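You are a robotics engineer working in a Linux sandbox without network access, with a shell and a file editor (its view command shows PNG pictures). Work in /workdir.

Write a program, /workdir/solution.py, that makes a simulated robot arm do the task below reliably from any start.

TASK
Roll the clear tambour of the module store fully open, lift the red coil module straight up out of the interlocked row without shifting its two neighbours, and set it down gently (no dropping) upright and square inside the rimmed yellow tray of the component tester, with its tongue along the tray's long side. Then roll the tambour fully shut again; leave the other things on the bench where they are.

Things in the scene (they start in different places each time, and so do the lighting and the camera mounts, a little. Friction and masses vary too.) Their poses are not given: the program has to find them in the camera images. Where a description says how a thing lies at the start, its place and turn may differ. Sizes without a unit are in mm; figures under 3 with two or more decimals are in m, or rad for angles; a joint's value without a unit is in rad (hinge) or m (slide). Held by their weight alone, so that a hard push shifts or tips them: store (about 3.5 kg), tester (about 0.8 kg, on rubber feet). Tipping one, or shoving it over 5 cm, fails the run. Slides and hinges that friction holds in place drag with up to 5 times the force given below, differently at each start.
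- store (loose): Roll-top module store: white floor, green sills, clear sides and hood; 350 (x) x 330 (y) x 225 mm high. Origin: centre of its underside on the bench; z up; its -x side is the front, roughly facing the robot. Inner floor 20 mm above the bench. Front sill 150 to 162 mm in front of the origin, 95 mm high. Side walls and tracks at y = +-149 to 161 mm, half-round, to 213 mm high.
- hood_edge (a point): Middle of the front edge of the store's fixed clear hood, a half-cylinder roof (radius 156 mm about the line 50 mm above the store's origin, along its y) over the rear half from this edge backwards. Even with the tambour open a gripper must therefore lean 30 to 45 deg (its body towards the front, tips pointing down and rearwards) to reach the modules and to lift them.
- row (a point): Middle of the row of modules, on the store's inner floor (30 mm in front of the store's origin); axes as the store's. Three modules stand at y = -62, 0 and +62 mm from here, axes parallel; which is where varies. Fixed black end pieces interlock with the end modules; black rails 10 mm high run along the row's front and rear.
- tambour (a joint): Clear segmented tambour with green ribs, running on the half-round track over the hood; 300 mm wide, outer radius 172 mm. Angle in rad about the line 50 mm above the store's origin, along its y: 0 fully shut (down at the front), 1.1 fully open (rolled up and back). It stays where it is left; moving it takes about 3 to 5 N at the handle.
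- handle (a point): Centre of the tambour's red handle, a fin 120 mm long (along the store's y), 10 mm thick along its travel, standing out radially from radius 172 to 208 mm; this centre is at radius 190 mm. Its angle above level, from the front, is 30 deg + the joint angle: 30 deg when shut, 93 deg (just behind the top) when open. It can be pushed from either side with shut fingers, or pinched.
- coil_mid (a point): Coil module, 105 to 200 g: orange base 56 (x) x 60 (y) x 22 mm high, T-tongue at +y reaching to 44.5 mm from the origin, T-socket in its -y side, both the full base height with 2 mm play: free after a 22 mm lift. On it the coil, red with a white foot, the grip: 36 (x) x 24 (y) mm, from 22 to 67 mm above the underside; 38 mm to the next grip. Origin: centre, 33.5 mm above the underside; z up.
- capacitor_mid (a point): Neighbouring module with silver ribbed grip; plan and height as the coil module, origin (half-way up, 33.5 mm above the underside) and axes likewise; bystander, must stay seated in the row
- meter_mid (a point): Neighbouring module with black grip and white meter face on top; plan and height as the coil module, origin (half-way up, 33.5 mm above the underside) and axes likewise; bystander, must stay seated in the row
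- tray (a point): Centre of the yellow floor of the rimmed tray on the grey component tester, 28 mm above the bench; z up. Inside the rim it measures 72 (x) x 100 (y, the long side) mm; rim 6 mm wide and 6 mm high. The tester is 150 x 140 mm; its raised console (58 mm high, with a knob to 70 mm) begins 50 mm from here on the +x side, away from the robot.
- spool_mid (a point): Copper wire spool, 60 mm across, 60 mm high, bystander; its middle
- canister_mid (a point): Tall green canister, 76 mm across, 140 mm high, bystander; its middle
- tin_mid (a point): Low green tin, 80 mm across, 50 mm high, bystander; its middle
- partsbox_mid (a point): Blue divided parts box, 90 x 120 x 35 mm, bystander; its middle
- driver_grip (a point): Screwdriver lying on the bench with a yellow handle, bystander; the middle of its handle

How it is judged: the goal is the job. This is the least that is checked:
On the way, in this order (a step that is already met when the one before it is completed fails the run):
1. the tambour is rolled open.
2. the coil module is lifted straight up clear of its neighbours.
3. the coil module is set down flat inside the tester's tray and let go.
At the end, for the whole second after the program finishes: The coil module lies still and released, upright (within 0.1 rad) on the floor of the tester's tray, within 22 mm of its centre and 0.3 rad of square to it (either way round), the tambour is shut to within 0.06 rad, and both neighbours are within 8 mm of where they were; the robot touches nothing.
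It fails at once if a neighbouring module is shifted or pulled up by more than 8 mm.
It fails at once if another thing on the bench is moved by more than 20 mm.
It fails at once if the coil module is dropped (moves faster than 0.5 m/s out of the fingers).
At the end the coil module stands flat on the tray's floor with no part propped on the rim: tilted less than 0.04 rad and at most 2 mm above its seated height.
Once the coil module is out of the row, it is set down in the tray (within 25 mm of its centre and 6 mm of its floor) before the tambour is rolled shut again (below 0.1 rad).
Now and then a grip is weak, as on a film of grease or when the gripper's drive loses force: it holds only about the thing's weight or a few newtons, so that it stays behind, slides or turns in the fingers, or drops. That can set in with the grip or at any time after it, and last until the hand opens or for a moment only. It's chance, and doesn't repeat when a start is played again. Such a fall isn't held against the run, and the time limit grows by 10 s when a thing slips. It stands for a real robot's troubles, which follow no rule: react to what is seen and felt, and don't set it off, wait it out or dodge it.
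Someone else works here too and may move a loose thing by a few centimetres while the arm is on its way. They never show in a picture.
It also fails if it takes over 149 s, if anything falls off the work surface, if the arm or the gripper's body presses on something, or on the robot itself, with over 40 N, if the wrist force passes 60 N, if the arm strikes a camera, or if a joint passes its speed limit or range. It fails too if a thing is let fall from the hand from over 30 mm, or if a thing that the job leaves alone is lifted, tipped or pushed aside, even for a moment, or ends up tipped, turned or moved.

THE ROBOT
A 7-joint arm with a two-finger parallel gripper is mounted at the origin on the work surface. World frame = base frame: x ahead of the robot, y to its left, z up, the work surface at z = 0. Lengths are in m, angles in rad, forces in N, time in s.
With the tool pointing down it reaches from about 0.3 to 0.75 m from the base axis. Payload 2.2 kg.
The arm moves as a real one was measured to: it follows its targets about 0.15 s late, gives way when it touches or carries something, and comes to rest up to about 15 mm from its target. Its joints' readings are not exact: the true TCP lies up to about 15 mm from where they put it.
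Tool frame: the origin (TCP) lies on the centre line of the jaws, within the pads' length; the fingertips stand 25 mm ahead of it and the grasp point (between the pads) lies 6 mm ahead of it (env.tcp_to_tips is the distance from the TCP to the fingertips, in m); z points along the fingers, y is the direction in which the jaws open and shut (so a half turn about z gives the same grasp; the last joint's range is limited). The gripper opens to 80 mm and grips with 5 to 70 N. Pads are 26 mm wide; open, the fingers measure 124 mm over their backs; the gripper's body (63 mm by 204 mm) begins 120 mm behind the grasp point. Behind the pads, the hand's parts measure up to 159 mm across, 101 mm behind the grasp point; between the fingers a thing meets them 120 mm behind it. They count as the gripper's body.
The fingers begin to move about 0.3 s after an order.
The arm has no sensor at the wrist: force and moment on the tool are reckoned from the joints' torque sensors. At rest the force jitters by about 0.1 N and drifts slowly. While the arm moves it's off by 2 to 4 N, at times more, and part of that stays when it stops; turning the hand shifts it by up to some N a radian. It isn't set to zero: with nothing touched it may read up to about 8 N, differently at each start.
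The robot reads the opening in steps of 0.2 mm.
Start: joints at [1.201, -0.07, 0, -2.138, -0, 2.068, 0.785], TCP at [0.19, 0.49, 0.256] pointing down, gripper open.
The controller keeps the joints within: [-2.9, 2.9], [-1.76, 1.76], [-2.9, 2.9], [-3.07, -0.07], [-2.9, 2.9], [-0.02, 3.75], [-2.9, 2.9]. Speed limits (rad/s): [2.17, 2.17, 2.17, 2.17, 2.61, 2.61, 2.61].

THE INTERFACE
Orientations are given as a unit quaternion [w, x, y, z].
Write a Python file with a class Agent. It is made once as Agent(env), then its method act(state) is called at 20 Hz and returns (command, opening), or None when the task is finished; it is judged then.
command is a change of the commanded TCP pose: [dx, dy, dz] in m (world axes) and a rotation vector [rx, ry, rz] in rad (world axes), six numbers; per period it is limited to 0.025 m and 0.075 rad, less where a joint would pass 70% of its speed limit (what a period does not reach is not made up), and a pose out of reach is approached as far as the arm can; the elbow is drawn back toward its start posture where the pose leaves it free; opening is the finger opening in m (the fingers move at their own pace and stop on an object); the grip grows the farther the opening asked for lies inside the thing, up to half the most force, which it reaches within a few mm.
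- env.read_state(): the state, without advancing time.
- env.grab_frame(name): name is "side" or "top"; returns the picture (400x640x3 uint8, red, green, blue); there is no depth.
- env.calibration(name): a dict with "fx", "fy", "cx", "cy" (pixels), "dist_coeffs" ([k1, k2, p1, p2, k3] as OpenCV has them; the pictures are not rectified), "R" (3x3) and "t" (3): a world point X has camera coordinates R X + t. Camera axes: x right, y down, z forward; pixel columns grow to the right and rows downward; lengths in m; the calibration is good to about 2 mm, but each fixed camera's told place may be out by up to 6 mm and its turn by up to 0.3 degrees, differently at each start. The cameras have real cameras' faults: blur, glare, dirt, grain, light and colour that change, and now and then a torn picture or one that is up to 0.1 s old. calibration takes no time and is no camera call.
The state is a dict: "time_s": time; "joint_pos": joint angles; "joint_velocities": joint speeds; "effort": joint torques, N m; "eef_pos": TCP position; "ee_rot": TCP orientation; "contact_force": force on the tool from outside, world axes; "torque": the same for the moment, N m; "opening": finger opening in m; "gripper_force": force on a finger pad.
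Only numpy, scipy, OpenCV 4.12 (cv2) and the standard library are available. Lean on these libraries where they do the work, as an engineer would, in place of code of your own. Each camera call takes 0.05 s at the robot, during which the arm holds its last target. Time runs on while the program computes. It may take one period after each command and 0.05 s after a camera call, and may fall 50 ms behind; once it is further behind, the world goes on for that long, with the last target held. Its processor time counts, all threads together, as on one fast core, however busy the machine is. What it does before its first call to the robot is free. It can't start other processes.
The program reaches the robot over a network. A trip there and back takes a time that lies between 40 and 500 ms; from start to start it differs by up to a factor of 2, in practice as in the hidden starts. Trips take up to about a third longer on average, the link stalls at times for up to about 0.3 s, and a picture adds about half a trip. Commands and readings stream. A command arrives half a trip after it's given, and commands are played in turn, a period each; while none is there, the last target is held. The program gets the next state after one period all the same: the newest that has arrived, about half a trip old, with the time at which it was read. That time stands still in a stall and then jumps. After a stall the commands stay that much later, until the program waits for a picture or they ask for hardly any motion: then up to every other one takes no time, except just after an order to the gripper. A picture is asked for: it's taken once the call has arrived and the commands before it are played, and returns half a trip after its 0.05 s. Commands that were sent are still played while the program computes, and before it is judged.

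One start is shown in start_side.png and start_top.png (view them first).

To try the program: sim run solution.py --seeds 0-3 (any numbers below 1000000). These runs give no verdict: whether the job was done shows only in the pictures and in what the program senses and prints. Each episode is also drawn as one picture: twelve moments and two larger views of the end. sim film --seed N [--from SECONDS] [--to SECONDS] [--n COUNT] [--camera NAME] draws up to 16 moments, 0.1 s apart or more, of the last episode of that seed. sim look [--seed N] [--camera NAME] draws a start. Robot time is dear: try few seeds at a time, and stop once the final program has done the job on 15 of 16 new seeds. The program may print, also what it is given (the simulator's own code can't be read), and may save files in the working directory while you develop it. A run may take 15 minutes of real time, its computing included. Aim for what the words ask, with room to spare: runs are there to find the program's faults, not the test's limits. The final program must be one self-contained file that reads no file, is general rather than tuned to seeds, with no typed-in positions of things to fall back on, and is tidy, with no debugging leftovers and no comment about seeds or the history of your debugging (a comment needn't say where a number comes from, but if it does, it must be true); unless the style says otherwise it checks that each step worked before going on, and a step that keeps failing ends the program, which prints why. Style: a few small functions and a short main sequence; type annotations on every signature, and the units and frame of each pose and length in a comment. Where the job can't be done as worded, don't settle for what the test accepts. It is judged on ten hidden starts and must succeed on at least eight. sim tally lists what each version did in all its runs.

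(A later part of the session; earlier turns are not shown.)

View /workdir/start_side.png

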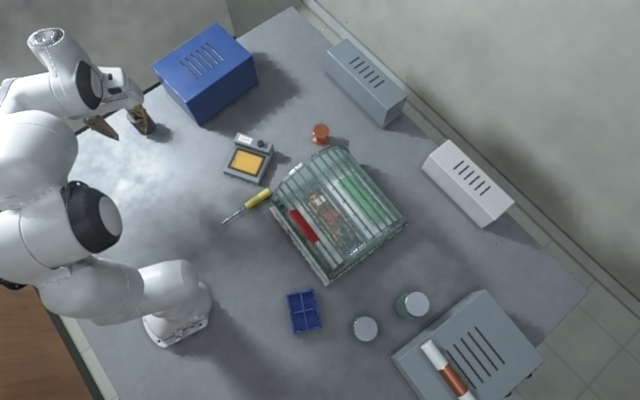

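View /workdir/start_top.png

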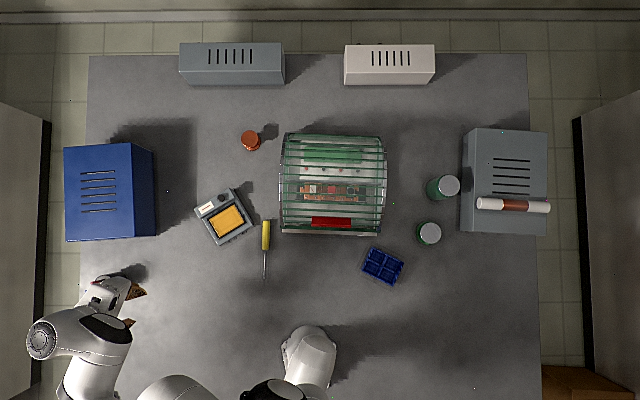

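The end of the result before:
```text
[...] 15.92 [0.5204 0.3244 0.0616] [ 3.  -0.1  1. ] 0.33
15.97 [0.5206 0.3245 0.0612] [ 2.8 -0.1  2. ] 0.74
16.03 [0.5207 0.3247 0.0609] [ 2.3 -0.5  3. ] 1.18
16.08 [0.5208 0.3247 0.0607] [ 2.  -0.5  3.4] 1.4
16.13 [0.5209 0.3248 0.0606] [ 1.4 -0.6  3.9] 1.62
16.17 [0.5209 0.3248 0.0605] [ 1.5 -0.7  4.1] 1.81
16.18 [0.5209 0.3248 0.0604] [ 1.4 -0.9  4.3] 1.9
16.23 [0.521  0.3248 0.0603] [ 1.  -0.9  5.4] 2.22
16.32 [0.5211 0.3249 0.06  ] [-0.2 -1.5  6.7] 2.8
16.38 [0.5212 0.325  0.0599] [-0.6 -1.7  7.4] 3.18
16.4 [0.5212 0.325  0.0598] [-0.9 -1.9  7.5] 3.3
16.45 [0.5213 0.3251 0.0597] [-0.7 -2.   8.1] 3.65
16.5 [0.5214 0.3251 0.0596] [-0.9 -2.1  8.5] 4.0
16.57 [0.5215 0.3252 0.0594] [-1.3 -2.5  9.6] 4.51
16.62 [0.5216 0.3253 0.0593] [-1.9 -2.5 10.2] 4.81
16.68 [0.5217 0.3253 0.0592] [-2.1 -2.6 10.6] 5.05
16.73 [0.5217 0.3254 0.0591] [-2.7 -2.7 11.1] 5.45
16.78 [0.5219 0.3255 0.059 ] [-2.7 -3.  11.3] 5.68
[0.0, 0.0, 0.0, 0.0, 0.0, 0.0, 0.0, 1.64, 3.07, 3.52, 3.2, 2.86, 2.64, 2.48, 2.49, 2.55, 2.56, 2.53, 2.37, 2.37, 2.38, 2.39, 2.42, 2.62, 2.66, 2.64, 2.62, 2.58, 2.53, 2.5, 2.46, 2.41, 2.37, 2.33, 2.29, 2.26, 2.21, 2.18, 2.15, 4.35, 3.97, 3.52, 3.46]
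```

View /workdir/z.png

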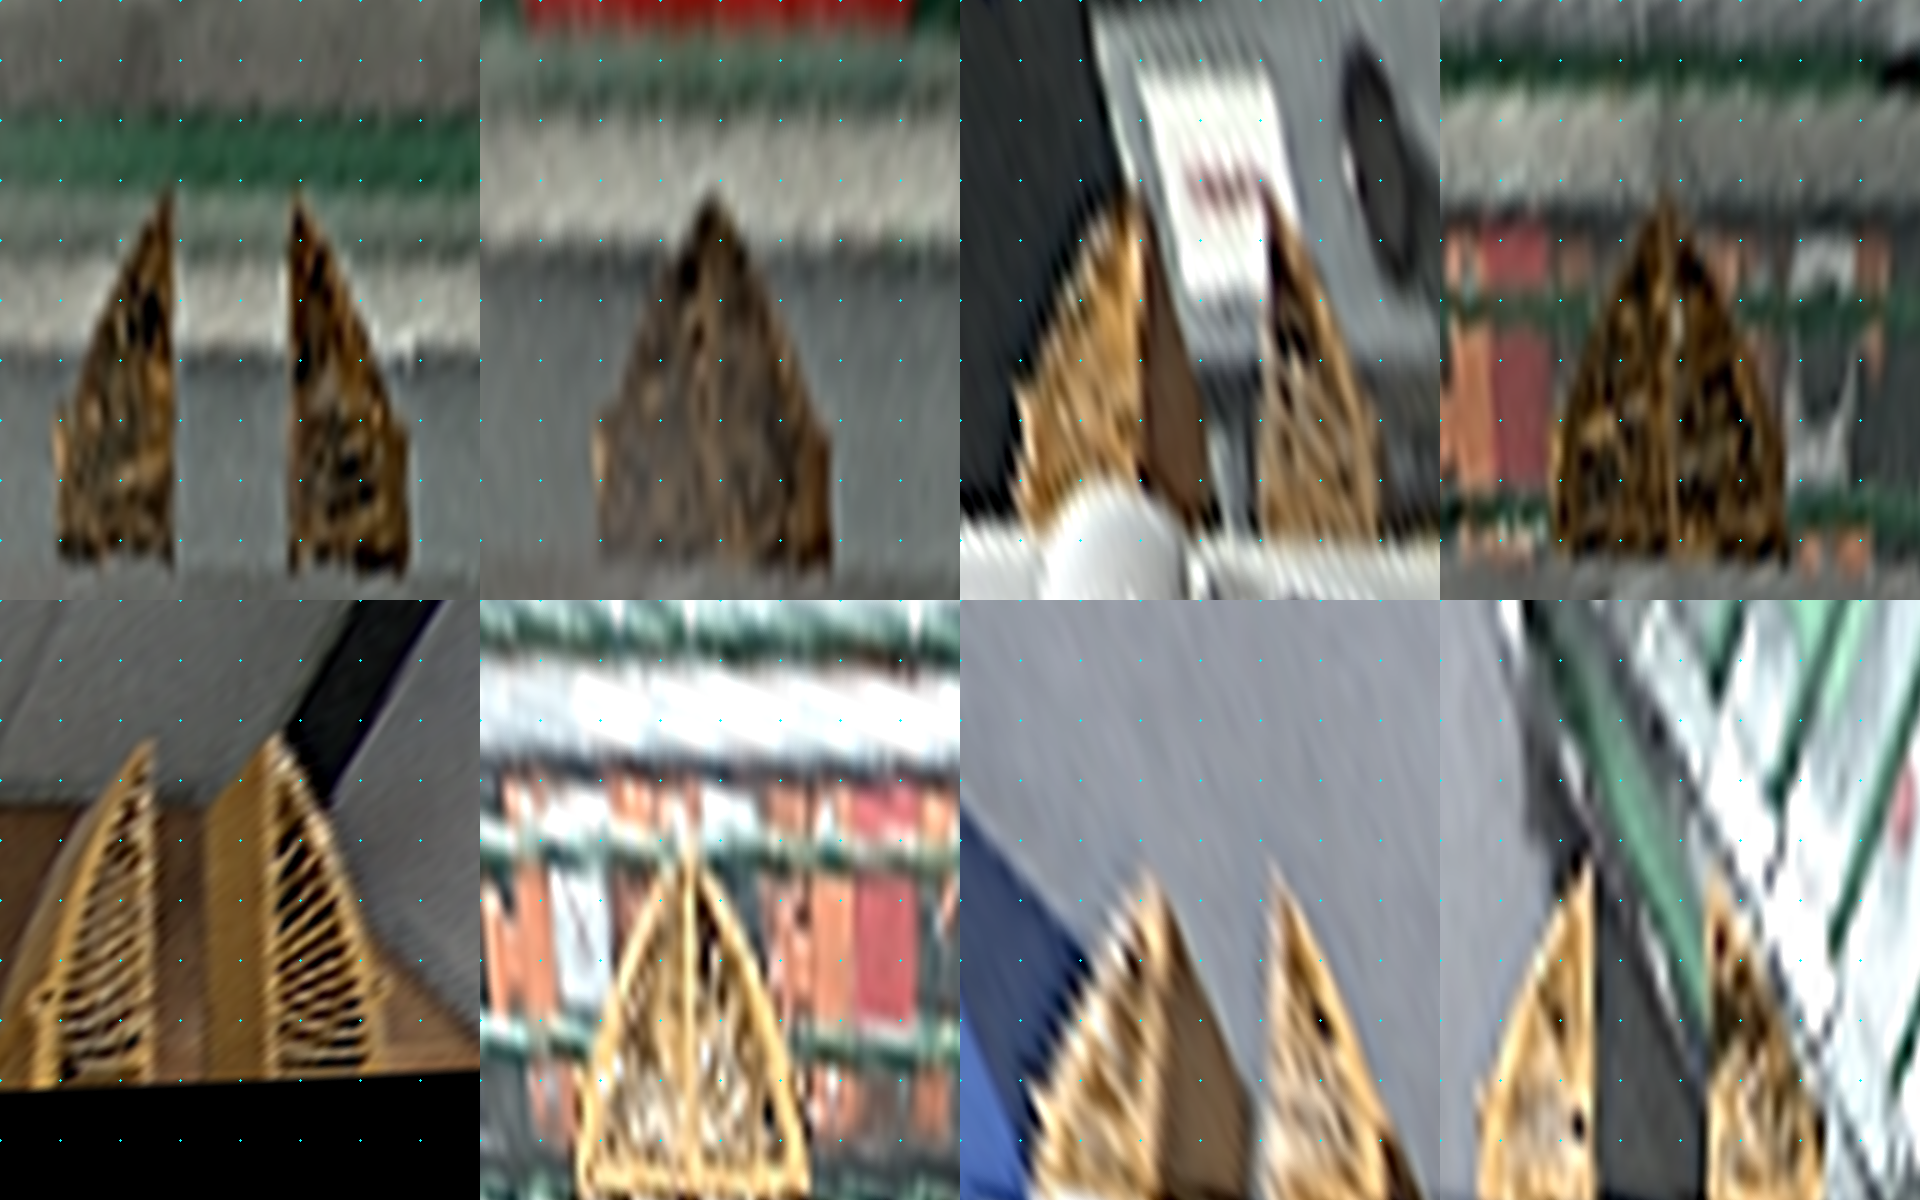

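```bash
cd /workdir; cat > solution.py <<'E'
"""Open the module store, move the coil module to the tester's tray, and shut the store.

Lengths are in m, angles in rad and forces in N. "World" is the robot's base frame as the top
camera sees it: the arm's readings are tied to it on the spot, by sight (x, y) and by touch (z).
"""
from __future__ import annotations

from collections.abc import Callable, Generator, Iterable, Sequence
from dataclasses import dataclass
from itertools import product
from typing import Any

import cv2
import numpy as np
from scipy.spatial.transform import Rotation

Array = np.ndarray
Command = tuple[Array, float]  # change of the TCP pose (m and rad, world axes), opening (m)
Steps = Generator[Command, None, Any]  # an activity that gives one command per period
Colour = Callable[[Array, Array, Array], Array]  # red, green, blue -> how much of a colour

PERIOD = 0.05  # s
UP = np.array([0.0, 0.0, 1.0])
TRIES = 3

# Store frame: origin on the bench under the store's middle, x towards its rear.
AXIS_Z = 0.050  # height of the tambour's axis
TAMBOUR_R, HANDLE_R, HANDLE_TIP_R = 0.172, 0.190, 0.208  # radii about that axis
HANDLE_HALF = 0.005  # half the handle's thickness
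SHUT, OPEN = np.radians(30.0), np.radians(30.0) + 1.1  # the handle's angle above level
ROW = np.array([-0.030, 0.0, 0.020])  # middle of the row, on the store's floor
PITCH = 0.062  # from one module to the next, along y

# Module frame: origin under the middle of its base, y towards its tongue.
COIL_TOP, COIL_WIDTH = 0.067, 0.024
GRASP = np.array([-0.009, 0.0, 0.067])  # the TCP; high, so that the hand clears the store's walls
SEAT = np.array([0.0, -0.007, 0.0])  # tray frame: the module's origin when its outline is centred

TRAY_Z = 0.028  # world height of the tray's floor
CARRY_Z = 0.300  # world height of the TCP at which a held module clears the store
LEAN = np.radians(32.0)  # the hand's lean from the vertical when it handles the module
TIPS, PAD_HALF = 0.025, 0.012  # tool frame: the fingertips' z, and half their width along x
STRADDLE = 0.042  # opening that puts each finger in the middle of the gap beside the coil


class StepFailed(Exception):
    """A step of the job could not be done."""


@dataclass(frozen=True)
class Frame:
    """An upright frame: its origin (m, world) and its turn about z (rad)."""

    origin: Array
    yaw: float

    def at(self, local: Any) -> Array:
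        """World position (m) of one or more points given in this frame (m)."""
        return self.origin + Rotation.from_euler("z", self.yaw).apply(local)

    def local(self, world: Array) -> Array:
        """Position in this frame (m) of a world point (m)."""
        return Rotation.from_euler("z", -self.yaw).apply(world - self.origin)

    def hand(self, lean: float) -> Rotation:
        """Tool orientation (world): jaws along y, tips down and leaning (rad) towards +x."""
        return Rotation.from_euler("xyz", [np.pi, -lean, self.yaw])


# ---------------------------------------------------------------- shapes and colours


def box(x: Sequence[float], y: Sequence[float], z: Sequence[float]) -> Array:
    """Corners of a box, from its bounds (m) along each axis."""
    return np.array(list(product(x, y, z)))


def radial(angle: float) -> Array:
    """Unit vector (store frame) from the tambour's axis, `angle` (rad) above the front."""
    return np.array([-np.cos(angle), 0.0, np.sin(angle)])


def handle_shape(angle: float) -> Array:
    """Corners (m, store axes) of the handle about its centre, at its `angle` (rad)."""
    fin = box((-0.018, 0.018), (-0.060, 0.060), (-HANDLE_HALF, HANDLE_HALF))
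    return Rotation.from_euler("y", angle).apply(fin)


def finger_shapes(opening: float, start: float = 0.0) -> list[Array]:
    """Corners (m, tool frame) of the two wedge fingers, from `start` (m) behind the tips."""
    profile = [(0.0, 0.0015), (0.02, 0.011), (0.04, 0.021), (0.06, 0.028), (0.10, 0.037)]
    return [
        np.vstack([
            box((-PAD_HALF, PAD_HALF), side * (opening / 2 + np.array([0, thick])), [TIPS - back])
            for back, thick in profile if back >= start
        ])
        for side in (-1, 1)
    ]


# Corners in m: the module's parts in the module frame, the palm in the tool frame.
COIL = box((-0.018, 0.018), (-0.012, 0.012), (0.028, COIL_TOP))
BASE = box((-0.028, 0.028), (-0.030, 0.030), (0.010, 0.022))
TONGUE = box((-0.010, 0.010), (0.030, 0.0445), (0.010, 0.022))
PALM = box((-0.036, 0.036), (-0.110, 0.110), (-0.200, -0.105))
TRAY = box((-0.036, 0.036), (-0.050, 0.050), [0.0])  # tray frame


def red(r: Array, g: Array, b: Array) -> Array:
    """The handle and the coil, but nothing orange."""
    return (r - g - 1.6 * np.maximum(g - b, 0)) / (r + 40)


def orange(r: Array, g: Array, b: Array) -> Array:
    """The fingers and the modules' bases, against grey, white, green or black."""
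    return np.minimum((r - b) / (r + 40), 0.35)


def rust(r: Array, g: Array, b: Array) -> Array:
    """The whole coil module, orange and red, but not the yellow tray."""
    return np.minimum((r - g - 0.4 * np.abs(g - b)) / (r + 40), 0.2)


def yellow(r: Array, g: Array, b: Array) -> Array:
    """The tray's floor."""
    return (g - b - np.abs(r - g)) / (g + 40)


# ---------------------------------------------------------------- seeing


def peak(values: Array, index: int) -> float:
    """Position of the maximum at `index`, refined by a parabola through its neighbours."""
    if not 0 < index < len(values) - 1:
        return float(index)
    before, best, after = values[index - 1:index + 2]
    return index + 0.5 * (before - after) / min(before - 2 * best + after, -1e-9)


class Camera:
    """The top camera: finds coloured shapes of known size and height in its latest picture."""

    CELL = 0.0015  # m per pixel of a plan view

    def __init__(self, env: Any) -> None:
        self.env = env
        cal = env.calibration("top")
        self.matrix = np.array([[cal["fx"], 0, cal["cx"]], [0, cal["fy"], cal["cy"]], [0, 0, 1]])
        self.distortion = np.asarray(cal["dist_coeffs"])
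        self.rotation, self.shift = np.asarray(cal["R"]), np.asarray(cal["t"])
        self.place = -self.rotation.T @ self.shift  # m, world
        self.picture = np.zeros(0)

    def look(self) -> None:
        """Take a picture, and balance its colours on the grey bench."""
        picture = self.env.grab_frame("top").astype(np.float32)
        grey = np.median(picture[80:320:4, 160:480:4].reshape(-1, 3), axis=0)
        self.picture = picture * (grey.mean() / grey)

    def plan(self, colour: Colour, centre: Frame, half: Array) -> Array:
        """A colour on the level plane through `centre`, `half` cells to each side along x, y."""
        corner = centre.at([*(-half * self.CELL), 0])
        axes = (centre.at(np.eye(3)[:2]) - centre.origin).T * self.CELL
        to_camera = np.c_[self.rotation @ axes, self.rotation @ corner + self.shift]
        maps = cv2.initUndistortRectifyMap(
            self.matrix, self.distortion, np.linalg.inv(to_camera), np.eye(3),
            tuple((2 * half + 1).tolist()), cv2.CV_32FC1)
        view = cv2.GaussianBlur(cv2.remap(self.picture, *maps, cv2.INTER_LINEAR), (0, 0), 0.8)
        return np.maximum(colour(*cv2.split(view)), 0)

    def cells(self, points: Array, centre: Frame) -> Array:
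        """Where world points (m) appear in a plan view, in cells from its `centre`."""
        rays = points - self.place
        hits = self.place + rays * (centre.origin[2] - self.place[2]) / rays[:, 2:]
        return centre.local(hits)[:, :2] / self.CELL

    def draw(self, shapes: Iterable[Array], centre: Frame, half: Array) -> Array:
        """Plan view of convex shapes (corners in m, world): 1 inside them, 0 outside."""
        canvas = np.zeros(2 * half[::-1] + 1, np.uint8)
        for shape in shapes:
            hull = cv2.convexHull(np.rint((self.cells(shape, centre) + half) * 16).astype(np.int32))
            cv2.fillConvexPoly(canvas, hull, 255, cv2.LINE_AA, 4)
        return canvas.astype(np.float32) / 255

    def blobs(self, colour: Colour, z: float) -> list[Frame]:
        """Largest patches of a colour within reach, taken at height z; y is their long side."""
        area, half = Frame(np.array([0.55, 0.0, z]), 0.0), np.array([220, 340])
        view = cv2.GaussianBlur(self.plan(colour, area, half), (0, 0), 2)
        outlines, _ = cv2.findContours(
            (view > 0.3 * view.max()).astype(np.uint8), cv2.RETR_EXTERNAL, cv2.CHAIN_APPROX_SIMPLE)
        found = []
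        for outline in sorted(outlines, key=cv2.contourArea, reverse=True)[:3]:
            middle, (along, across), degrees = cv2.minAreaRect(outline)
            yaw = np.radians((degrees + 90 * (along > across) + 90) % 180 - 90)
            found.append(Frame(area.at([*((middle - half) * self.CELL), 0]), yaw))
        return found

    def match(self, colour: Colour, guess: Frame, shapes: Sequence[Array], reach: float,
              turn: float = 0.0, covers: Sequence[Array] = (),
              unknown: Sequence[Array] = ()) -> tuple[Frame, float]:
        """Best pose (world) of coloured shapes, and its correlation with the picture.

        The search spans `reach` (m) and `turn` (rad) about `guess`. The shapes, the `covers`
        that hide them and the `unknown` parts that are left out are in m, in the sought frame.
        """
        extent = np.abs(self.cells(guess.at(np.vstack(shapes)), guess)).max(axis=0)
        half = (extent + np.sin(turn) * extent[::-1]).astype(int) + 10
        span = int(reach / self.CELL)
        view = self.plan(colour, guess, half + span)
        turns = np.linspace(-turn, turn, 2 * int(np.ceil(turn / 0.04)) + 1)
        fits = []
        for yaw in guess.yaw + turns:
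            shown, covered, ignored = (
                self.draw(map(Frame(guess.origin, yaw).at, group), guess, half)
                for group in (shapes, covers, unknown))
            template = cv2.GaussianBlur(shown * (1 - covered), (0, 0), 1.3)
            weight = cv2.dilate(shown, np.ones((13, 13))) * (1 - ignored)
            fit = cv2.matchTemplate(view, template, cv2.TM_CCOEFF_NORMED, mask=weight)
            fits.append(np.where(np.abs(fit) <= 1, fit, 0))
        scores = np.array(fits)
        k, row, col = np.unravel_index(scores.argmax(), scores.shape)
        offset = (np.array([peak(scores[k, row], col), peak(scores[k, :, col], row)]) - span)
        yaw = guess.yaw + np.interp(peak(scores.max(axis=(1, 2)), k), range(len(turns)), turns)
        return Frame(guess.at([*(offset * self.CELL), 0]), yaw), float(scores.max())

    def find(self, what: str, search: Callable[[], tuple[Any, float]], least: float) -> Any:
        """Result of a search that scores at least `least`, in a new picture if need be."""
        for _ in range(TRIES + 1):
            result, score = search()
            if score >= least:
                return result
            self.look()
        raise StepFailed(f"cannot see {what} (match {score:.2f})")


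def best(matches: Iterable[tuple[Any, float]]) -> tuple[Any, float]:
    """The match with the highest score."""
    return max(matches, key=lambda match: match[1], default=(None, 0.0))


def see_store(camera: Camera, angle: float) -> tuple[Frame, float]:
    """The store's frame (world) and its handle's angle (rad), which is roughly `angle`."""
    centre = AXIS_Z * UP + HANDLE_R * radial(angle)
    handle = camera.find("the tambour's handle", lambda: best(
        camera.match(red, blob, [handle_shape(angle)], 0.01, 0.08)
        for blob in camera.blobs(red, centre[2])), 0.75)
    slots = [np.array([0, y, 0]) for y in (-PITCH, 0, PITCH)]
    bases = [BASE + slot for slot in slots] + [TONGUE + slots[-1]]
    row = camera.find("the row of modules", lambda: camera.match(
        orange, Frame(handle.at(ROW - centre), handle.yaw), bases, 0.05,
        unknown=[COIL + slot for slot in slots]), 0.45)
    store = Frame(row.at(-ROW), handle.yaw)
    # The handle's centre lies where the camera's ray to it meets its circle about the axis.
    angles = np.linspace(SHUT - 0.2, OPEN + 0.2, 500)
    circle = store.at([AXIS_Z * UP + HANDLE_R * radial(a) for a in angles])
    return store, float(angles[np.abs(camera.cells(circle, handle)[:, 0]).argmin()])


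def see_tray(camera: Camera) -> Frame:
    """The tray's frame (world), with x pointing away from the robot."""
    return camera.find("the tester's tray", lambda: best(
        camera.match(yellow, blob, [TRAY], 0.015, 0.12)
        for blob in camera.blobs(yellow, TRAY_Z)), 0.8)


def see_coil(camera: Camera, store: Frame) -> Frame:
    """The frame (world) of the coil module in the row."""
    return camera.find("the coil module", lambda: best(
        camera.match(red, Frame(store.at(ROW + [0, y, 0]), store.yaw), [COIL], 0.012)
        for y in (-PITCH, 0, PITCH)), 0.7)


# ---------------------------------------------------------------- moving


class Arm:
    """Motions of the TCP in the world frame."""

    def __init__(self, state: dict[str, Any]) -> None:
        self.state = state
        self.bias = np.zeros(3)  # m, world: the true TCP less the one the joints report
        self.goal, self.aim = self.position, self.orientation  # where the TCP is meant to be
        self.opening = 0.0  # m, as ordered

    @property
    def position(self) -> Array:
        """The TCP's position (m, world)."""
        return self.state["eef_pos"] + self.bias

    @property
    def orientation(self) -> Rotation:
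        """The tool's orientation (world)."""
        return Rotation.from_quat(self.state["ee_rot"], scalar_first=True)

    @property
    def pad_force(self) -> float:
        """Force on a finger (N): half of what presses on the two."""
        return self.state["gripper_force"]

    def relocate(self, error: Array) -> None:
        """Take note that the TCP is `error` (m, world) from where it was thought to be."""
        self.bias = self.bias + error
        self.goal = self.goal + error

    def step(self, goal: Array, aim: Rotation) -> Command:
        """The command that takes the TCP on to a pose (m, world) in one period."""
        change = np.r_[goal - self.goal, (aim * self.aim.inv()).as_rotvec()]
        self.goal, self.aim = goal, aim
        return change, self.opening

    def rest(self, least: float = 0.7) -> Steps:
        """Hold the target for `least` seconds, and then until the arm is still."""
        for count in range(60):
            if count * PERIOD >= least and np.abs(self.state["joint_velocities"]).max() < 0.02:
                return
            yield np.zeros(6), self.opening

    def move(self, goal: Array, aim: Rotation | None = None, speed: float = 0.3,
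             stop: Callable[[], bool] = lambda: False) -> Steps:
        """Go straight to a pose (m, world) at up to `speed` (m/s); False if `stop` ends it."""
        start, facing = self.goal, self.aim
        turn = ((facing if aim is None else aim) * facing.inv()).as_rotvec()
        seconds = 1.5 * max(np.linalg.norm(goal - start) / speed, np.linalg.norm(turn) / 0.9)
        for time in np.linspace(0, 1, int(seconds / PERIOD) + 6)[1:]:
            if stop():
                return False
            share = time * time * (3 - 2 * time)
            yield self.step(start + share * (goal - start),
                            Rotation.from_rotvec(share * turn) * facing)
        return True

    def settle(self, within: float = 0.0015) -> Steps:
        """Work off the distance (m) by which the arm comes to rest short of its goal."""
        for _ in range(TRIES):
            yield from self.rest()
            goal, aim = self.goal, self.aim
            if (np.linalg.norm(goal - self.position) < within
                    and (aim * self.orientation.inv()).magnitude() < 8 * within):
                return
            self.goal, self.aim = self.position, self.orientation
            yield from self.move(goal, aim)
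        yield from self.rest()

    def creep(self, travel: Array, speed: float, felt: Callable[[], bool]) -> Steps:
        """Go along `travel` (m, world) until something is `felt`; gives the TCP there, or None."""
        count = int(np.linalg.norm(travel) / (speed * PERIOD))
        for _ in range(count):
            if felt():
                return self.position
            yield self.step(self.goal + travel / count, self.aim)
        return None

    def fingers(self, opening: float) -> Steps:
        """Order an opening (m) and give the fingers time to get there."""
        self.opening = opening
        yield from self.rest(1.4)


def locate_hand(arm: Arm, camera: Camera) -> None:
    """Correct the arm's x and y by where the picture shows its fingers; the arm is at rest."""
    tool = arm.orientation
    fingers = [tool.apply(shape) for shape in finger_shapes(arm.state["opening"])]
    seen = camera.find("the fingers", lambda: camera.match(
        orange, Frame(arm.position, 0.0), fingers, 0.025, unknown=[tool.apply(PALM)]), 0.6)
    arm.relocate(seen.origin - arm.position)


def feel_height(arm: Arm, spot: Array, aim: Rotation, margin: float) -> Steps:
    """Correct the arm's z by touching a `spot` (m, world) from `margin` (m) above it."""
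    tip = aim.apply([-PAD_HALF, 0, TIPS])  # the lower corner of the shut fingertips
    above = spot - tip + margin * UP
    yield from arm.move(above, aim)
    yield from arm.settle(0.004)
    touch = yield from arm.creep(-(2 * margin + 0.01) * UP, 0.010, lambda: arm.pad_force > 0.2)
    if touch is None:
        raise StepFailed("the fingers touched nothing where a surface should be")
    yield from arm.move(above)
    arm.relocate((spot - tip - touch)[2] * UP)


# ---------------------------------------------------------------- the tambour


def front_pose(store: Frame) -> tuple[Array, Rotation]:
    """TCP pose (m, world) before the store that hides nothing, leaning as far as reach allows."""
    position = store.at([-0.215, 0.0, 0.235])
    return position, store.hand(np.interp(np.hypot(*position[:2]), [0.34, 0.44], [0.21, LEAN]))


def push_position(store: Frame, aim: Rotation, angle: float, side: int) -> Array:
    """TCP (m, world) with the shut fingers on the handle's front (side -1) or rear (+1) face."""
    upwards = store.local(store.origin - aim.apply(UP))
    skew = side * (angle - np.arctan2(upwards[2], -upwards[0]))
    overhang = HANDLE_TIP_R - HANDLE_R + PAD_HALF * np.sin(skew)
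    gap = HANDLE_HALF + PAD_HALF * np.cos(skew) + overhang * max(np.tan(skew), 0)
    tips = AXIS_Z * UP + HANDLE_R * radial(angle) + side * gap * radial(angle + np.pi / 2)
    return store.at(tips + TIPS * upwards)


def push_handle(arm: Arm, store: Frame, start: float, end: float) -> Steps:
    """Push the handle from `start` to its stop at `end` (rad), which is felt for gently."""
    side, aim = (-1 if end > start else 1), arm.aim
    begin = push_position(store, aim, start + side * 0.07, side)
    yield from arm.move(np.r_[begin[:2], max(arm.goal[2], begin[2])])
    yield from arm.move(begin, speed=0.12)
    yield from arm.settle(0.004)
    drag = [0.0]
    for angle in np.arange(start + side * 0.07, end + side * 0.015, -side * 0.011):
        yield arm.step(push_position(store, aim, angle, side), aim)
        drag.append(arm.pad_force)
    limit = np.median(drag[-20:]) + 0.7
    onward = store.at(-side * radial(end + np.pi / 2)) - store.origin
    yield from arm.rest(0.5)
    yield from arm.creep(0.028 * onward, 0.005, lambda: arm.pad_force > limit)
    yield from arm.move(arm.goal - 0.025 * onward)
    yield from arm.move(arm.goal - aim.apply(0.045 * UP))


def survey(arm: Arm, camera: Camera, store: Frame, angle: float) -> Steps:
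    """Stand before the store and locate the hand; gives the store and its handle's angle."""
    position, aim = front_pose(store)
    yield from arm.move(np.r_[position[:2], max(arm.goal[2], position[2])], aim)
    yield from arm.move(position)
    yield from arm.rest()
    camera.look()
    locate_hand(arm, camera)
    return see_store(camera, angle)


def roll_tambour(arm: Arm, camera: Camera, store: Frame, angle: float, end: float) -> Steps:
    """Roll the tambour from about `angle` to `end` (rad) and check it; gives the store."""
    arm.opening = 0.0
    store, angle = yield from survey(arm, camera, store, angle)
    for _ in range(TRIES):
        if end < angle:
            yield from arm.move(arm.goal + 0.075 * UP)
        yield from push_handle(arm, store, angle, end)
        store, angle = yield from survey(arm, camera, store, end)
        print(f"tambour at {angle - SHUT:.3f} rad")
        if abs(angle - end) < 0.04:
            return store
    raise StepFailed(f"the tambour stays at {angle - SHUT:.2f} rad")


# ---------------------------------------------------------------- the module


def holding(arm: Arm) -> bool:
    """Whether the coil is between the fingers."""
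    return abs(arm.state["opening"] - COIL_WIDTH) < 0.005


def grasp_module(arm: Arm, camera: Camera, store: Frame) -> Steps:
    """Straddle the coil and grip it; gives the module's frame (world)."""
    coil, aim = see_coil(camera, store), store.hand(LEAN)
    yield from arm.move(coil.at([-0.090, 0, 0.170]), aim)
    yield from arm.move(coil.at([-0.030, 0, 0.125]))
    yield from feel_height(arm, coil.at(COIL_TOP * UP), aim, 0.010)
    arm.opening = STRADDLE
    yield from arm.move(coil.at([-0.075, 0, 0.110]))
    yield from arm.rest(1.0)
    camera.look()
    locate_hand(arm, camera)
    coil = see_coil(camera, store)
    yield from arm.move(coil.at(GRASP + 0.040 * UP))
    yield from arm.settle()
    yield from arm.move(coil.at(GRASP), speed=0.04, stop=lambda: arm.pad_force > 0.3)
    yield from arm.settle()
    camera.look()
    yield from arm.fingers(0.0)
    return coil


def carry_module(arm: Arm, camera: Camera, coil: Frame, tray: Frame) -> Steps:
    """Lift the held module straight out of the row and bring it before the tray."""
    yield from arm.move(arm.goal + 0.070 * UP, speed=0.05)
    yield from arm.move(np.r_[coil.at([-0.090, 0, 0])[:2], CARRY_Z])
    hover = tray.at(SEAT + GRASP + [-0.075, 0, 0.035])
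    yield from arm.move(np.r_[hover[:2], CARRY_Z], tray.hand(LEAN))
    yield from arm.move(hover)
    yield from arm.rest()


def place_module(arm: Arm, camera: Camera) -> Steps:
    """Line the held module up with the tray, lower it until it is felt to stand, and let go."""
    camera.look()
    tray = see_tray(camera)
    held = Frame(arm.position, tray.yaw)
    held = Frame(held.at(-GRASP), tray.yaw)
    fingers = [held.local(arm.position + arm.orientation.apply(shape))
               for shape in finger_shapes(COIL_WIDTH, 0.02)]
    seen = camera.find("the held module", lambda: camera.match(
        red, held, [COIL], 0.025, covers=fingers), 0.6)
    arm.relocate(seen.origin - held.origin)
    yield from arm.move(tray.at(SEAT + GRASP + 0.020 * UP), tray.hand(LEAN), speed=0.15)
    yield from arm.settle()
    camera.look()
    unloaded = arm.state["contact_force"][2]
    yield from arm.creep(-0.045 * UP, 0.010, lambda: arm.state["contact_force"][2] > unloaded + 4)
    yield from arm.move(arm.goal + 0.005 * UP)
    yield from arm.fingers(0.06)
    yield from arm.move(arm.goal + 0.05 * UP, speed=0.12)
    yield from arm.move(np.r_[tray.at([-0.10, 0, 0])[:2], CARRY_Z])
    return tray


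def job(arm: Arm, camera: Camera) -> Steps:
    """The whole task."""
    camera.look()
    store, angle = see_store(camera, SHUT)
    tray = see_tray(camera)
    yield from arm.move(arm.goal + 0.045 * UP)
    store, angle = yield from survey(arm, camera, store, angle)
    yield from arm.move(store.at([-0.12, 0, 0.275]))
    yield from feel_height(arm, store.at((AXIS_Z + TAMBOUR_R) * UP), arm.aim, 0.020)
    store = yield from roll_tambour(arm, camera, store, angle, OPEN)
    coil = yield from grasp_module(arm, camera, store)
    yield from carry_module(arm, camera, coil, tray)
    tray = yield from place_module(arm, camera)
    yield from roll_tambour(arm, camera, store, OPEN, SHUT)


class Agent:
    """Plays the job's commands, one per period."""

    def __init__(self, env: Any) -> None:
        self.arm = Arm(env.read_state())
        self.steps = job(self.arm, Camera(env))

    def act(self, state: dict[str, Any]) -> Command | None:
        """The next command, or None when the job is done or given up."""
        self.arm.state = state
        try:
            return next(self.steps, None)
        except StepFailed as reason:
            print(f"stopped: {reason}")
            return None
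E
cat > dbg_tail.py <<'E'

import pickle as _pk, time as _tm, sys as _sys, traceback as _tb
_REC=dict(log=[],shots=[],matches=[],reloc=[]);_A=Agent;_cur={}
_look=Camera.look;_match=Camera.match;_rel=Arm.relocate
def _tag():
    g=_cur['a'].steps;n=[]
    while g is not None and hasattr(g,'gi_code'): n.append(g.gi_code.co_name);g=g.gi_yieldfrom
    return '.'.join(x[:5] for x in n[-2:])
def _l(self):
    _look(self);_REC['shots'].append(dict(pic=self.picture.astype('f2'),s=_cur['a'].arm.state,bias=_cur['a'].arm.bias,tag=_sys._getframe(1).f_code.co_name))
def _m(self,colour,guess,shapes,*a,**k):
    r=_match(self,colour,guess,shapes,*a,**k)
    _REC['matches'].append(dict(shot=len(_REC['shots'])-1,colour=colour.__name__,guess=(guess.origin,guess.yaw),shapes=shapes,a=a,k=k,res=(r[0].origin,r[0].yaw),score=r[1]));return r
_find=Camera.find
def _f(self,what,search,least):
    def s2():
        r=search();f=r[0]
        print('  %5.1f %-22s %.2f'%(_cur['a'].arm.state['time_s'],what,r[1]),(f.origin*1e3).round(1) if f else None,round(f.yaw,3) if f else None);return r
    return _find(self,what,s2,least)
def _r(self,e):
    _rel(self,e);print('        bias',(self.bias*1e3).round(1))
Camera.look=_l;Camera.match=_m;Arm.relocate=_r;Camera.find=_f
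class Agent(_A):
    def __init__(s,env):
        _cur['a']=s;_REC['cal']=env.calibration('top');super().__init__(env)
    def act(s,state):
        try: r=super().act(state)
        except Exception: _tb.print_exc(file=_sys.stdout);r=None
        _REC['log'].append((_tag(),state,s.arm.goal-s.arm.bias,s.arm.aim.as_quat(),s.arm.opening))
        if r is None:
            f='data/r%d.pkl'%(_tm.time_ns()//10**6%10**9);_pk.dump(_REC,open(f,'wb'));print(f)
        return r
E
cat > vt.py <<'E'
import pickle,glob,cv2,numpy as np,time,sys
import solution as S
class Env:
    def __init__(s,cal,im): s.cal=cal;s.im=im
    def calibration(s,n): return s.cal
    def grab_frame(s,n): return s.im
if __name__=='__main__':
  np.set_printoptions(precision=3,suppress=True)
  cal=pickle.load(open(sorted(glob.glob('data/p*'))[0],'rb'))['cal']['top']
  f0=S.Camera.find
  def f(self,w,search,least):
    r=search();sc.append(round(r[1],2));return r[0]
  S.Camera.find=f
  for i in range(2,int(sys.argv[1])):
    sc=[];c=S.Camera(Env(cal,cv2.imread('pics/look_%d.png'%i)[:,:,::-1]));c.look();t0=time.process_time()
    st,a=S.see_store(c,S.SHUT);tr=S.see_tray(c);co=S.see_coil(c,st)
    corner=st.local(tr.at([-.1,-.102,0]))
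    print(i,st.origin[:2],'%.2f a=%.3f'%(st.yaw,a-S.SHUT),tr.origin[:2],'%.2f r=%.2f'%(tr.yaw,np.hypot(*tr.origin[:2])),st.local(co.origin)[:2],corner[:2],sc,'%.2fs'%(time.process_time()-t0))
E
for s in $(seq 15 44); do sim look --seed $s --camera top; done >/dev/null; python3 vt.py 45
```

```text
2 [ 0.598 -0.112] -0.22 a=0.233 [0.409 0.264] 0.71 r=0.49 [-0.031  0.059] [-0.245  0.184] [0.88, 0.7, 0.9, 0.76] 0.13s
3 [ 0.69  -0.212] -0.06 a=-0.002 [0.519 0.334] 0.70 r=0.62 [-0.033 -0.066] [-0.207  0.391] [0.93, 0.77, 0.94, 0.74] 0.14s
4 [ 0.636 -0.149] -0.23 a=0.046 [0.478 0.362] 0.45 r=0.60 [-0.033 -0.   ] [-0.283  0.32 ] [0.94, 0.71, 0.95, 0.69] 0.11s
5 [ 0.681 -0.051] -0.13 a=0.182 [0.624 0.325] 0.72 r=0.70 [-0.031 -0.001] [-0.095  0.224] [0.88, 0.64, 0.97, 0.71] 0.12s
6 [ 0.583 -0.046] -0.12 a=0.236 [0.646 0.293] 0.45 r=0.71 [-0.032  0.001] [-0.008  0.204] [0.9, 0.72, 0.92, 0.53] 0.11s
7 [0.663 0.019] -0.20 a=0.242 [0.545 0.373] 0.74 r=0.66 [-0.027  0.   ] [-0.161  0.183] [0.91, 0.65, 0.98, 0.81] 0.11s
8 [ 0.631 -0.079] -0.00 a=0.209 [0.552 0.385] 0.65 r=0.67 [-0.032  0.06 ] [-0.098  0.322] [0.91, 0.75, 0.98, 0.81] 0.11s
9 [ 0.697 -0.099] 0.05 a=-0.002 [0.605 0.303] 0.76 r=0.68 [-0.032 -0.   ] [-0.08   0.263] [0.92, 0.66, 0.92, 0.57] 0.11s
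10 [ 0.682 -0.113] -0.22 a=0.167 [0.607 0.251] 0.42 r=0.66 [-0.035  0.061] [-0.172  0.197] [0.9, 0.73, 0.98, 0.63] 0.11s
11 [ 0.612 -0.069] -0.22 a=0.010 [0.465 0.291] 0.66 r=0.55 [-0.024  0.063] [-0.208  0.177] [0.95, 0.69, 0.84, 0.75] 0.11s
12 [ 0.644 -0.019] -0.19 a=0.031 [0.45  0.298] 0.84 r=0.54 [-0.033 -0.001] [-0.214  0.138] [0.97, 0.75, 0.98, 0.61] 0.11s
13 [0.693 0.048] -0.15 a=0.257 [0.51  0.392] 0.80 r=0.64 [-0.027  0.065] [-0.206  0.173] [0.87, 0.58, 0.76, 0.7] 0.13s
14 [ 0.619 -0.214] 0.04 a=0.206 [0.599 0.295] 0.69 r=0.67 [-0.032 -0.066] [-0.018  0.368] [0.91, 0.76, 0.95, 0.69] 0.11s
15 [ 0.631 -0.19 ] -0.24 a=0.001 [0.576 0.372] 0.48 r=0.69 [-0.04   0.063] [-0.196  0.389] [0.97, 0.73, 0.97, 0.46] 0.11s
16 [ 0.529 -0.121] -0.11 a=0.284 [0.463 0.302] 0.50 r=0.55 [-0.031  0.002] [-0.134  0.273] [0.88, 0.8, 0.9, 0.68] 0.11s
17 [ 0.595 -0.2  ] -0.13 a=0.149 [0.566 0.369] 0.67 r=0.68 [-0.024  0.061] [-0.101  0.417] [0.94, 0.67, 0.98, 0.72] 0.11s
18 [ 0.595 -0.195] -0.24 a=0.010 [0.49  0.374] 0.70 r=0.62 [-0.021 -0.002] [-0.214  0.387] [0.96, 0.76, 0.97, 0.6] 0.13s
19 [ 0.645 -0.113] -0.22 a=0.203 [0.551 0.276] 0.60 r=0.62 [-0.034 -0.001] [-0.169  0.217] [0.91, 0.67, 0.98, 0.75] 0.11s
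20 [ 0.6   -0.198] -0.06 a=0.194 [0.444 0.408] 0.38 r=0.60 [-0.037 -0.004] [-0.237  0.461] [0.89, 0.76, 0.98, 0.63] 0.11s
21 [0.614 0.039] -0.19 a=0.074 [0.603 0.385] 0.87 r=0.72 [-0.03  -0.002] [-0.035  0.201] [0.95, 0.71, 0.97, 0.67] 0.13s
22 [ 0.576 -0.11 ] -0.01 a=0.034 [0.509 0.383] 0.45 r=0.64 [-0.019  0.064] [-0.115  0.357] [0.9, 0.7, 0.99, 0.59] 0.10s
23 [ 0.647 -0.178] -0.22 a=0.185 [0.477 0.323] 0.70 r=0.58 [-0.034 -0.002] [-0.254  0.31 ] [0.91, 0.73, 0.96, 0.68] 0.12s
24 [ 0.566 -0.033] -0.09 a=0.233 [0.473 0.275] 0.55 r=0.55 [-0.034  0.064] [-0.14   0.157] [0.88, 0.72, 0.98, 0.64] 0.12s
25 [ 0.648 -0.074] -0.08 a=0.194 [0.556 0.381] 0.57 r=0.67 [-0.038 -0.061] [-0.147  0.304] [0.88, 0.65, 0.86, 0.74] 0.13s
26 [ 0.603 -0.076] -0.02 a=0.152 [0.345 0.026] 0.71 r=0.35 [-0.027 -0.064] [-0.266 -0.047] [0.93, 0.65, 0.43, 0.78] 0.10s
27 [ 0.599 -0.225] -0.15 a=0.062 [0.423 0.346] 0.49 r=0.55 [-0.031  0.06 ] [-0.278  0.397] [0.94, 0.78, 0.94, 0.72] 0.12s
28 [ 0.552 -0.018] -0.24 a=0.278 [0.561 0.335] 0.63 r=0.65 [-0.029  0.064] [-0.062  0.202] [0.92, 0.71, 0.95, 0.66] 0.14s
29 [ 0.636 -0.082] -0.13 a=0.191 [0.395 0.275] 0.42 r=0.48 [-0.031 -0.   ] [-0.317  0.185] [0.92, 0.79, 0.98, 0.77] 0.12s
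30 [ 0.705 -0.006] -0.01 a=-0.041 [0.485 0.352] 0.66 r=0.60 [-0.038 -0.064] [-0.237  0.215] [0.97, 0.62, 0.95, 0.74] 0.12s
31 [ 0.562 -0.027] -0.10 a=0.194 [0.429 0.322] 0.50 r=0.54 [-0.026  0.063] [-0.192  0.193] [0.89, 0.67, 0.96, 0.74] 0.13s
32 [ 0.682 -0.143] -0.11 a=0.037 [0.621 0.328] 0.48 r=0.70 [-0.028  0.062] [-0.138  0.321] [0.95, 0.62, 0.99, 0.76] 0.11s
33 [ 0.681 -0.076] -0.18 a=0.158 [0.547 0.26 ] 0.37 r=0.61 [-0.033  0.063] [-0.225  0.168] [0.92, 0.72, 0.98, 0.67] 0.11s
34 [ 0.628 -0.135] -0.04 a=0.146 [0.619 0.382] 0.42 r=0.73 [-0.026 -0.002] [-0.075  0.38 ] [0.92, 0.71, 0.98, 0.76] 0.11s
35 [ 0.653 -0.203] 0.10 a=-0.002 [0.418 0.247] 0.69 r=0.49 [-0.019 -0.068] [-0.216  0.33 ] [0.96, 0.77, 0.97, 0.61] 0.12s
36 [ 0.646 -0.171] -0.11 a=0.062 [0.552 0.328] 0.60 r=0.64 [-0.03  -0.005] [-0.159  0.342] [0.96, 0.63, 0.97, 0.76] 0.12s
37 [ 0.542 -0.131] 0.02 a=0.143 [0.62  0.336] 0.76 r=0.71 [-0.03  -0.065] [0.083 0.323] [0.94, 0.57, 0.97, 0.79] 0.12s
38 [ 0.564 -0.212] -0.04 a=0.092 [0.472 0.237] 0.57 r=0.53 [-0.033 -0.065] [-0.133  0.304] [0.93, 0.77, 0.97, 0.76] 0.11s
39 [ 0.698 -0.147] -0.13 a=0.227 [0.441 0.292] 0.87 r=0.53 [-0.027 -0.065] [-0.279  0.264] [0.9, 0.62, 0.94, 0.77] 0.12s
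40 [ 0.611 -0.136] -0.21 a=0.218 [0.473 0.356] 0.78 r=0.59 [-0.031 -0.063] [-0.206  0.313] [0.92, 0.78, 0.95, 0.63] 0.12s
41 [0.711 0.032] 0.02 a=0.245 [0.627 0.354] 0.41 r=0.72 [-0.023 -0.066] [-0.132  0.192] [0.84, 0.66, 0.99, 0.76] 0.11s
42 [ 0.704 -0.066] -0.04 a=-0.020 [0.442 0.348] 0.38 r=0.56 [-0.035 -0.002] [-0.328  0.27 ] [0.95, 0.67, 0.97, 0.77] 0.12s
43 [ 0.62  -0.181] 0.03 a=0.037 [0.424 0.217] 0.85 r=0.48 [-0.031 -0.003] [-0.179  0.26 ] [0.96, 0.76, 0.97, 0.71] 0.12s
44 [ 0.639 -0.074] 0.12 a=0.137 [0.564 0.315] 0.87 r=0.65 [-0.025 -0.064] [-0.032  0.252] [0.91, 0.73, 0.96, 0.74] 0.12s
```

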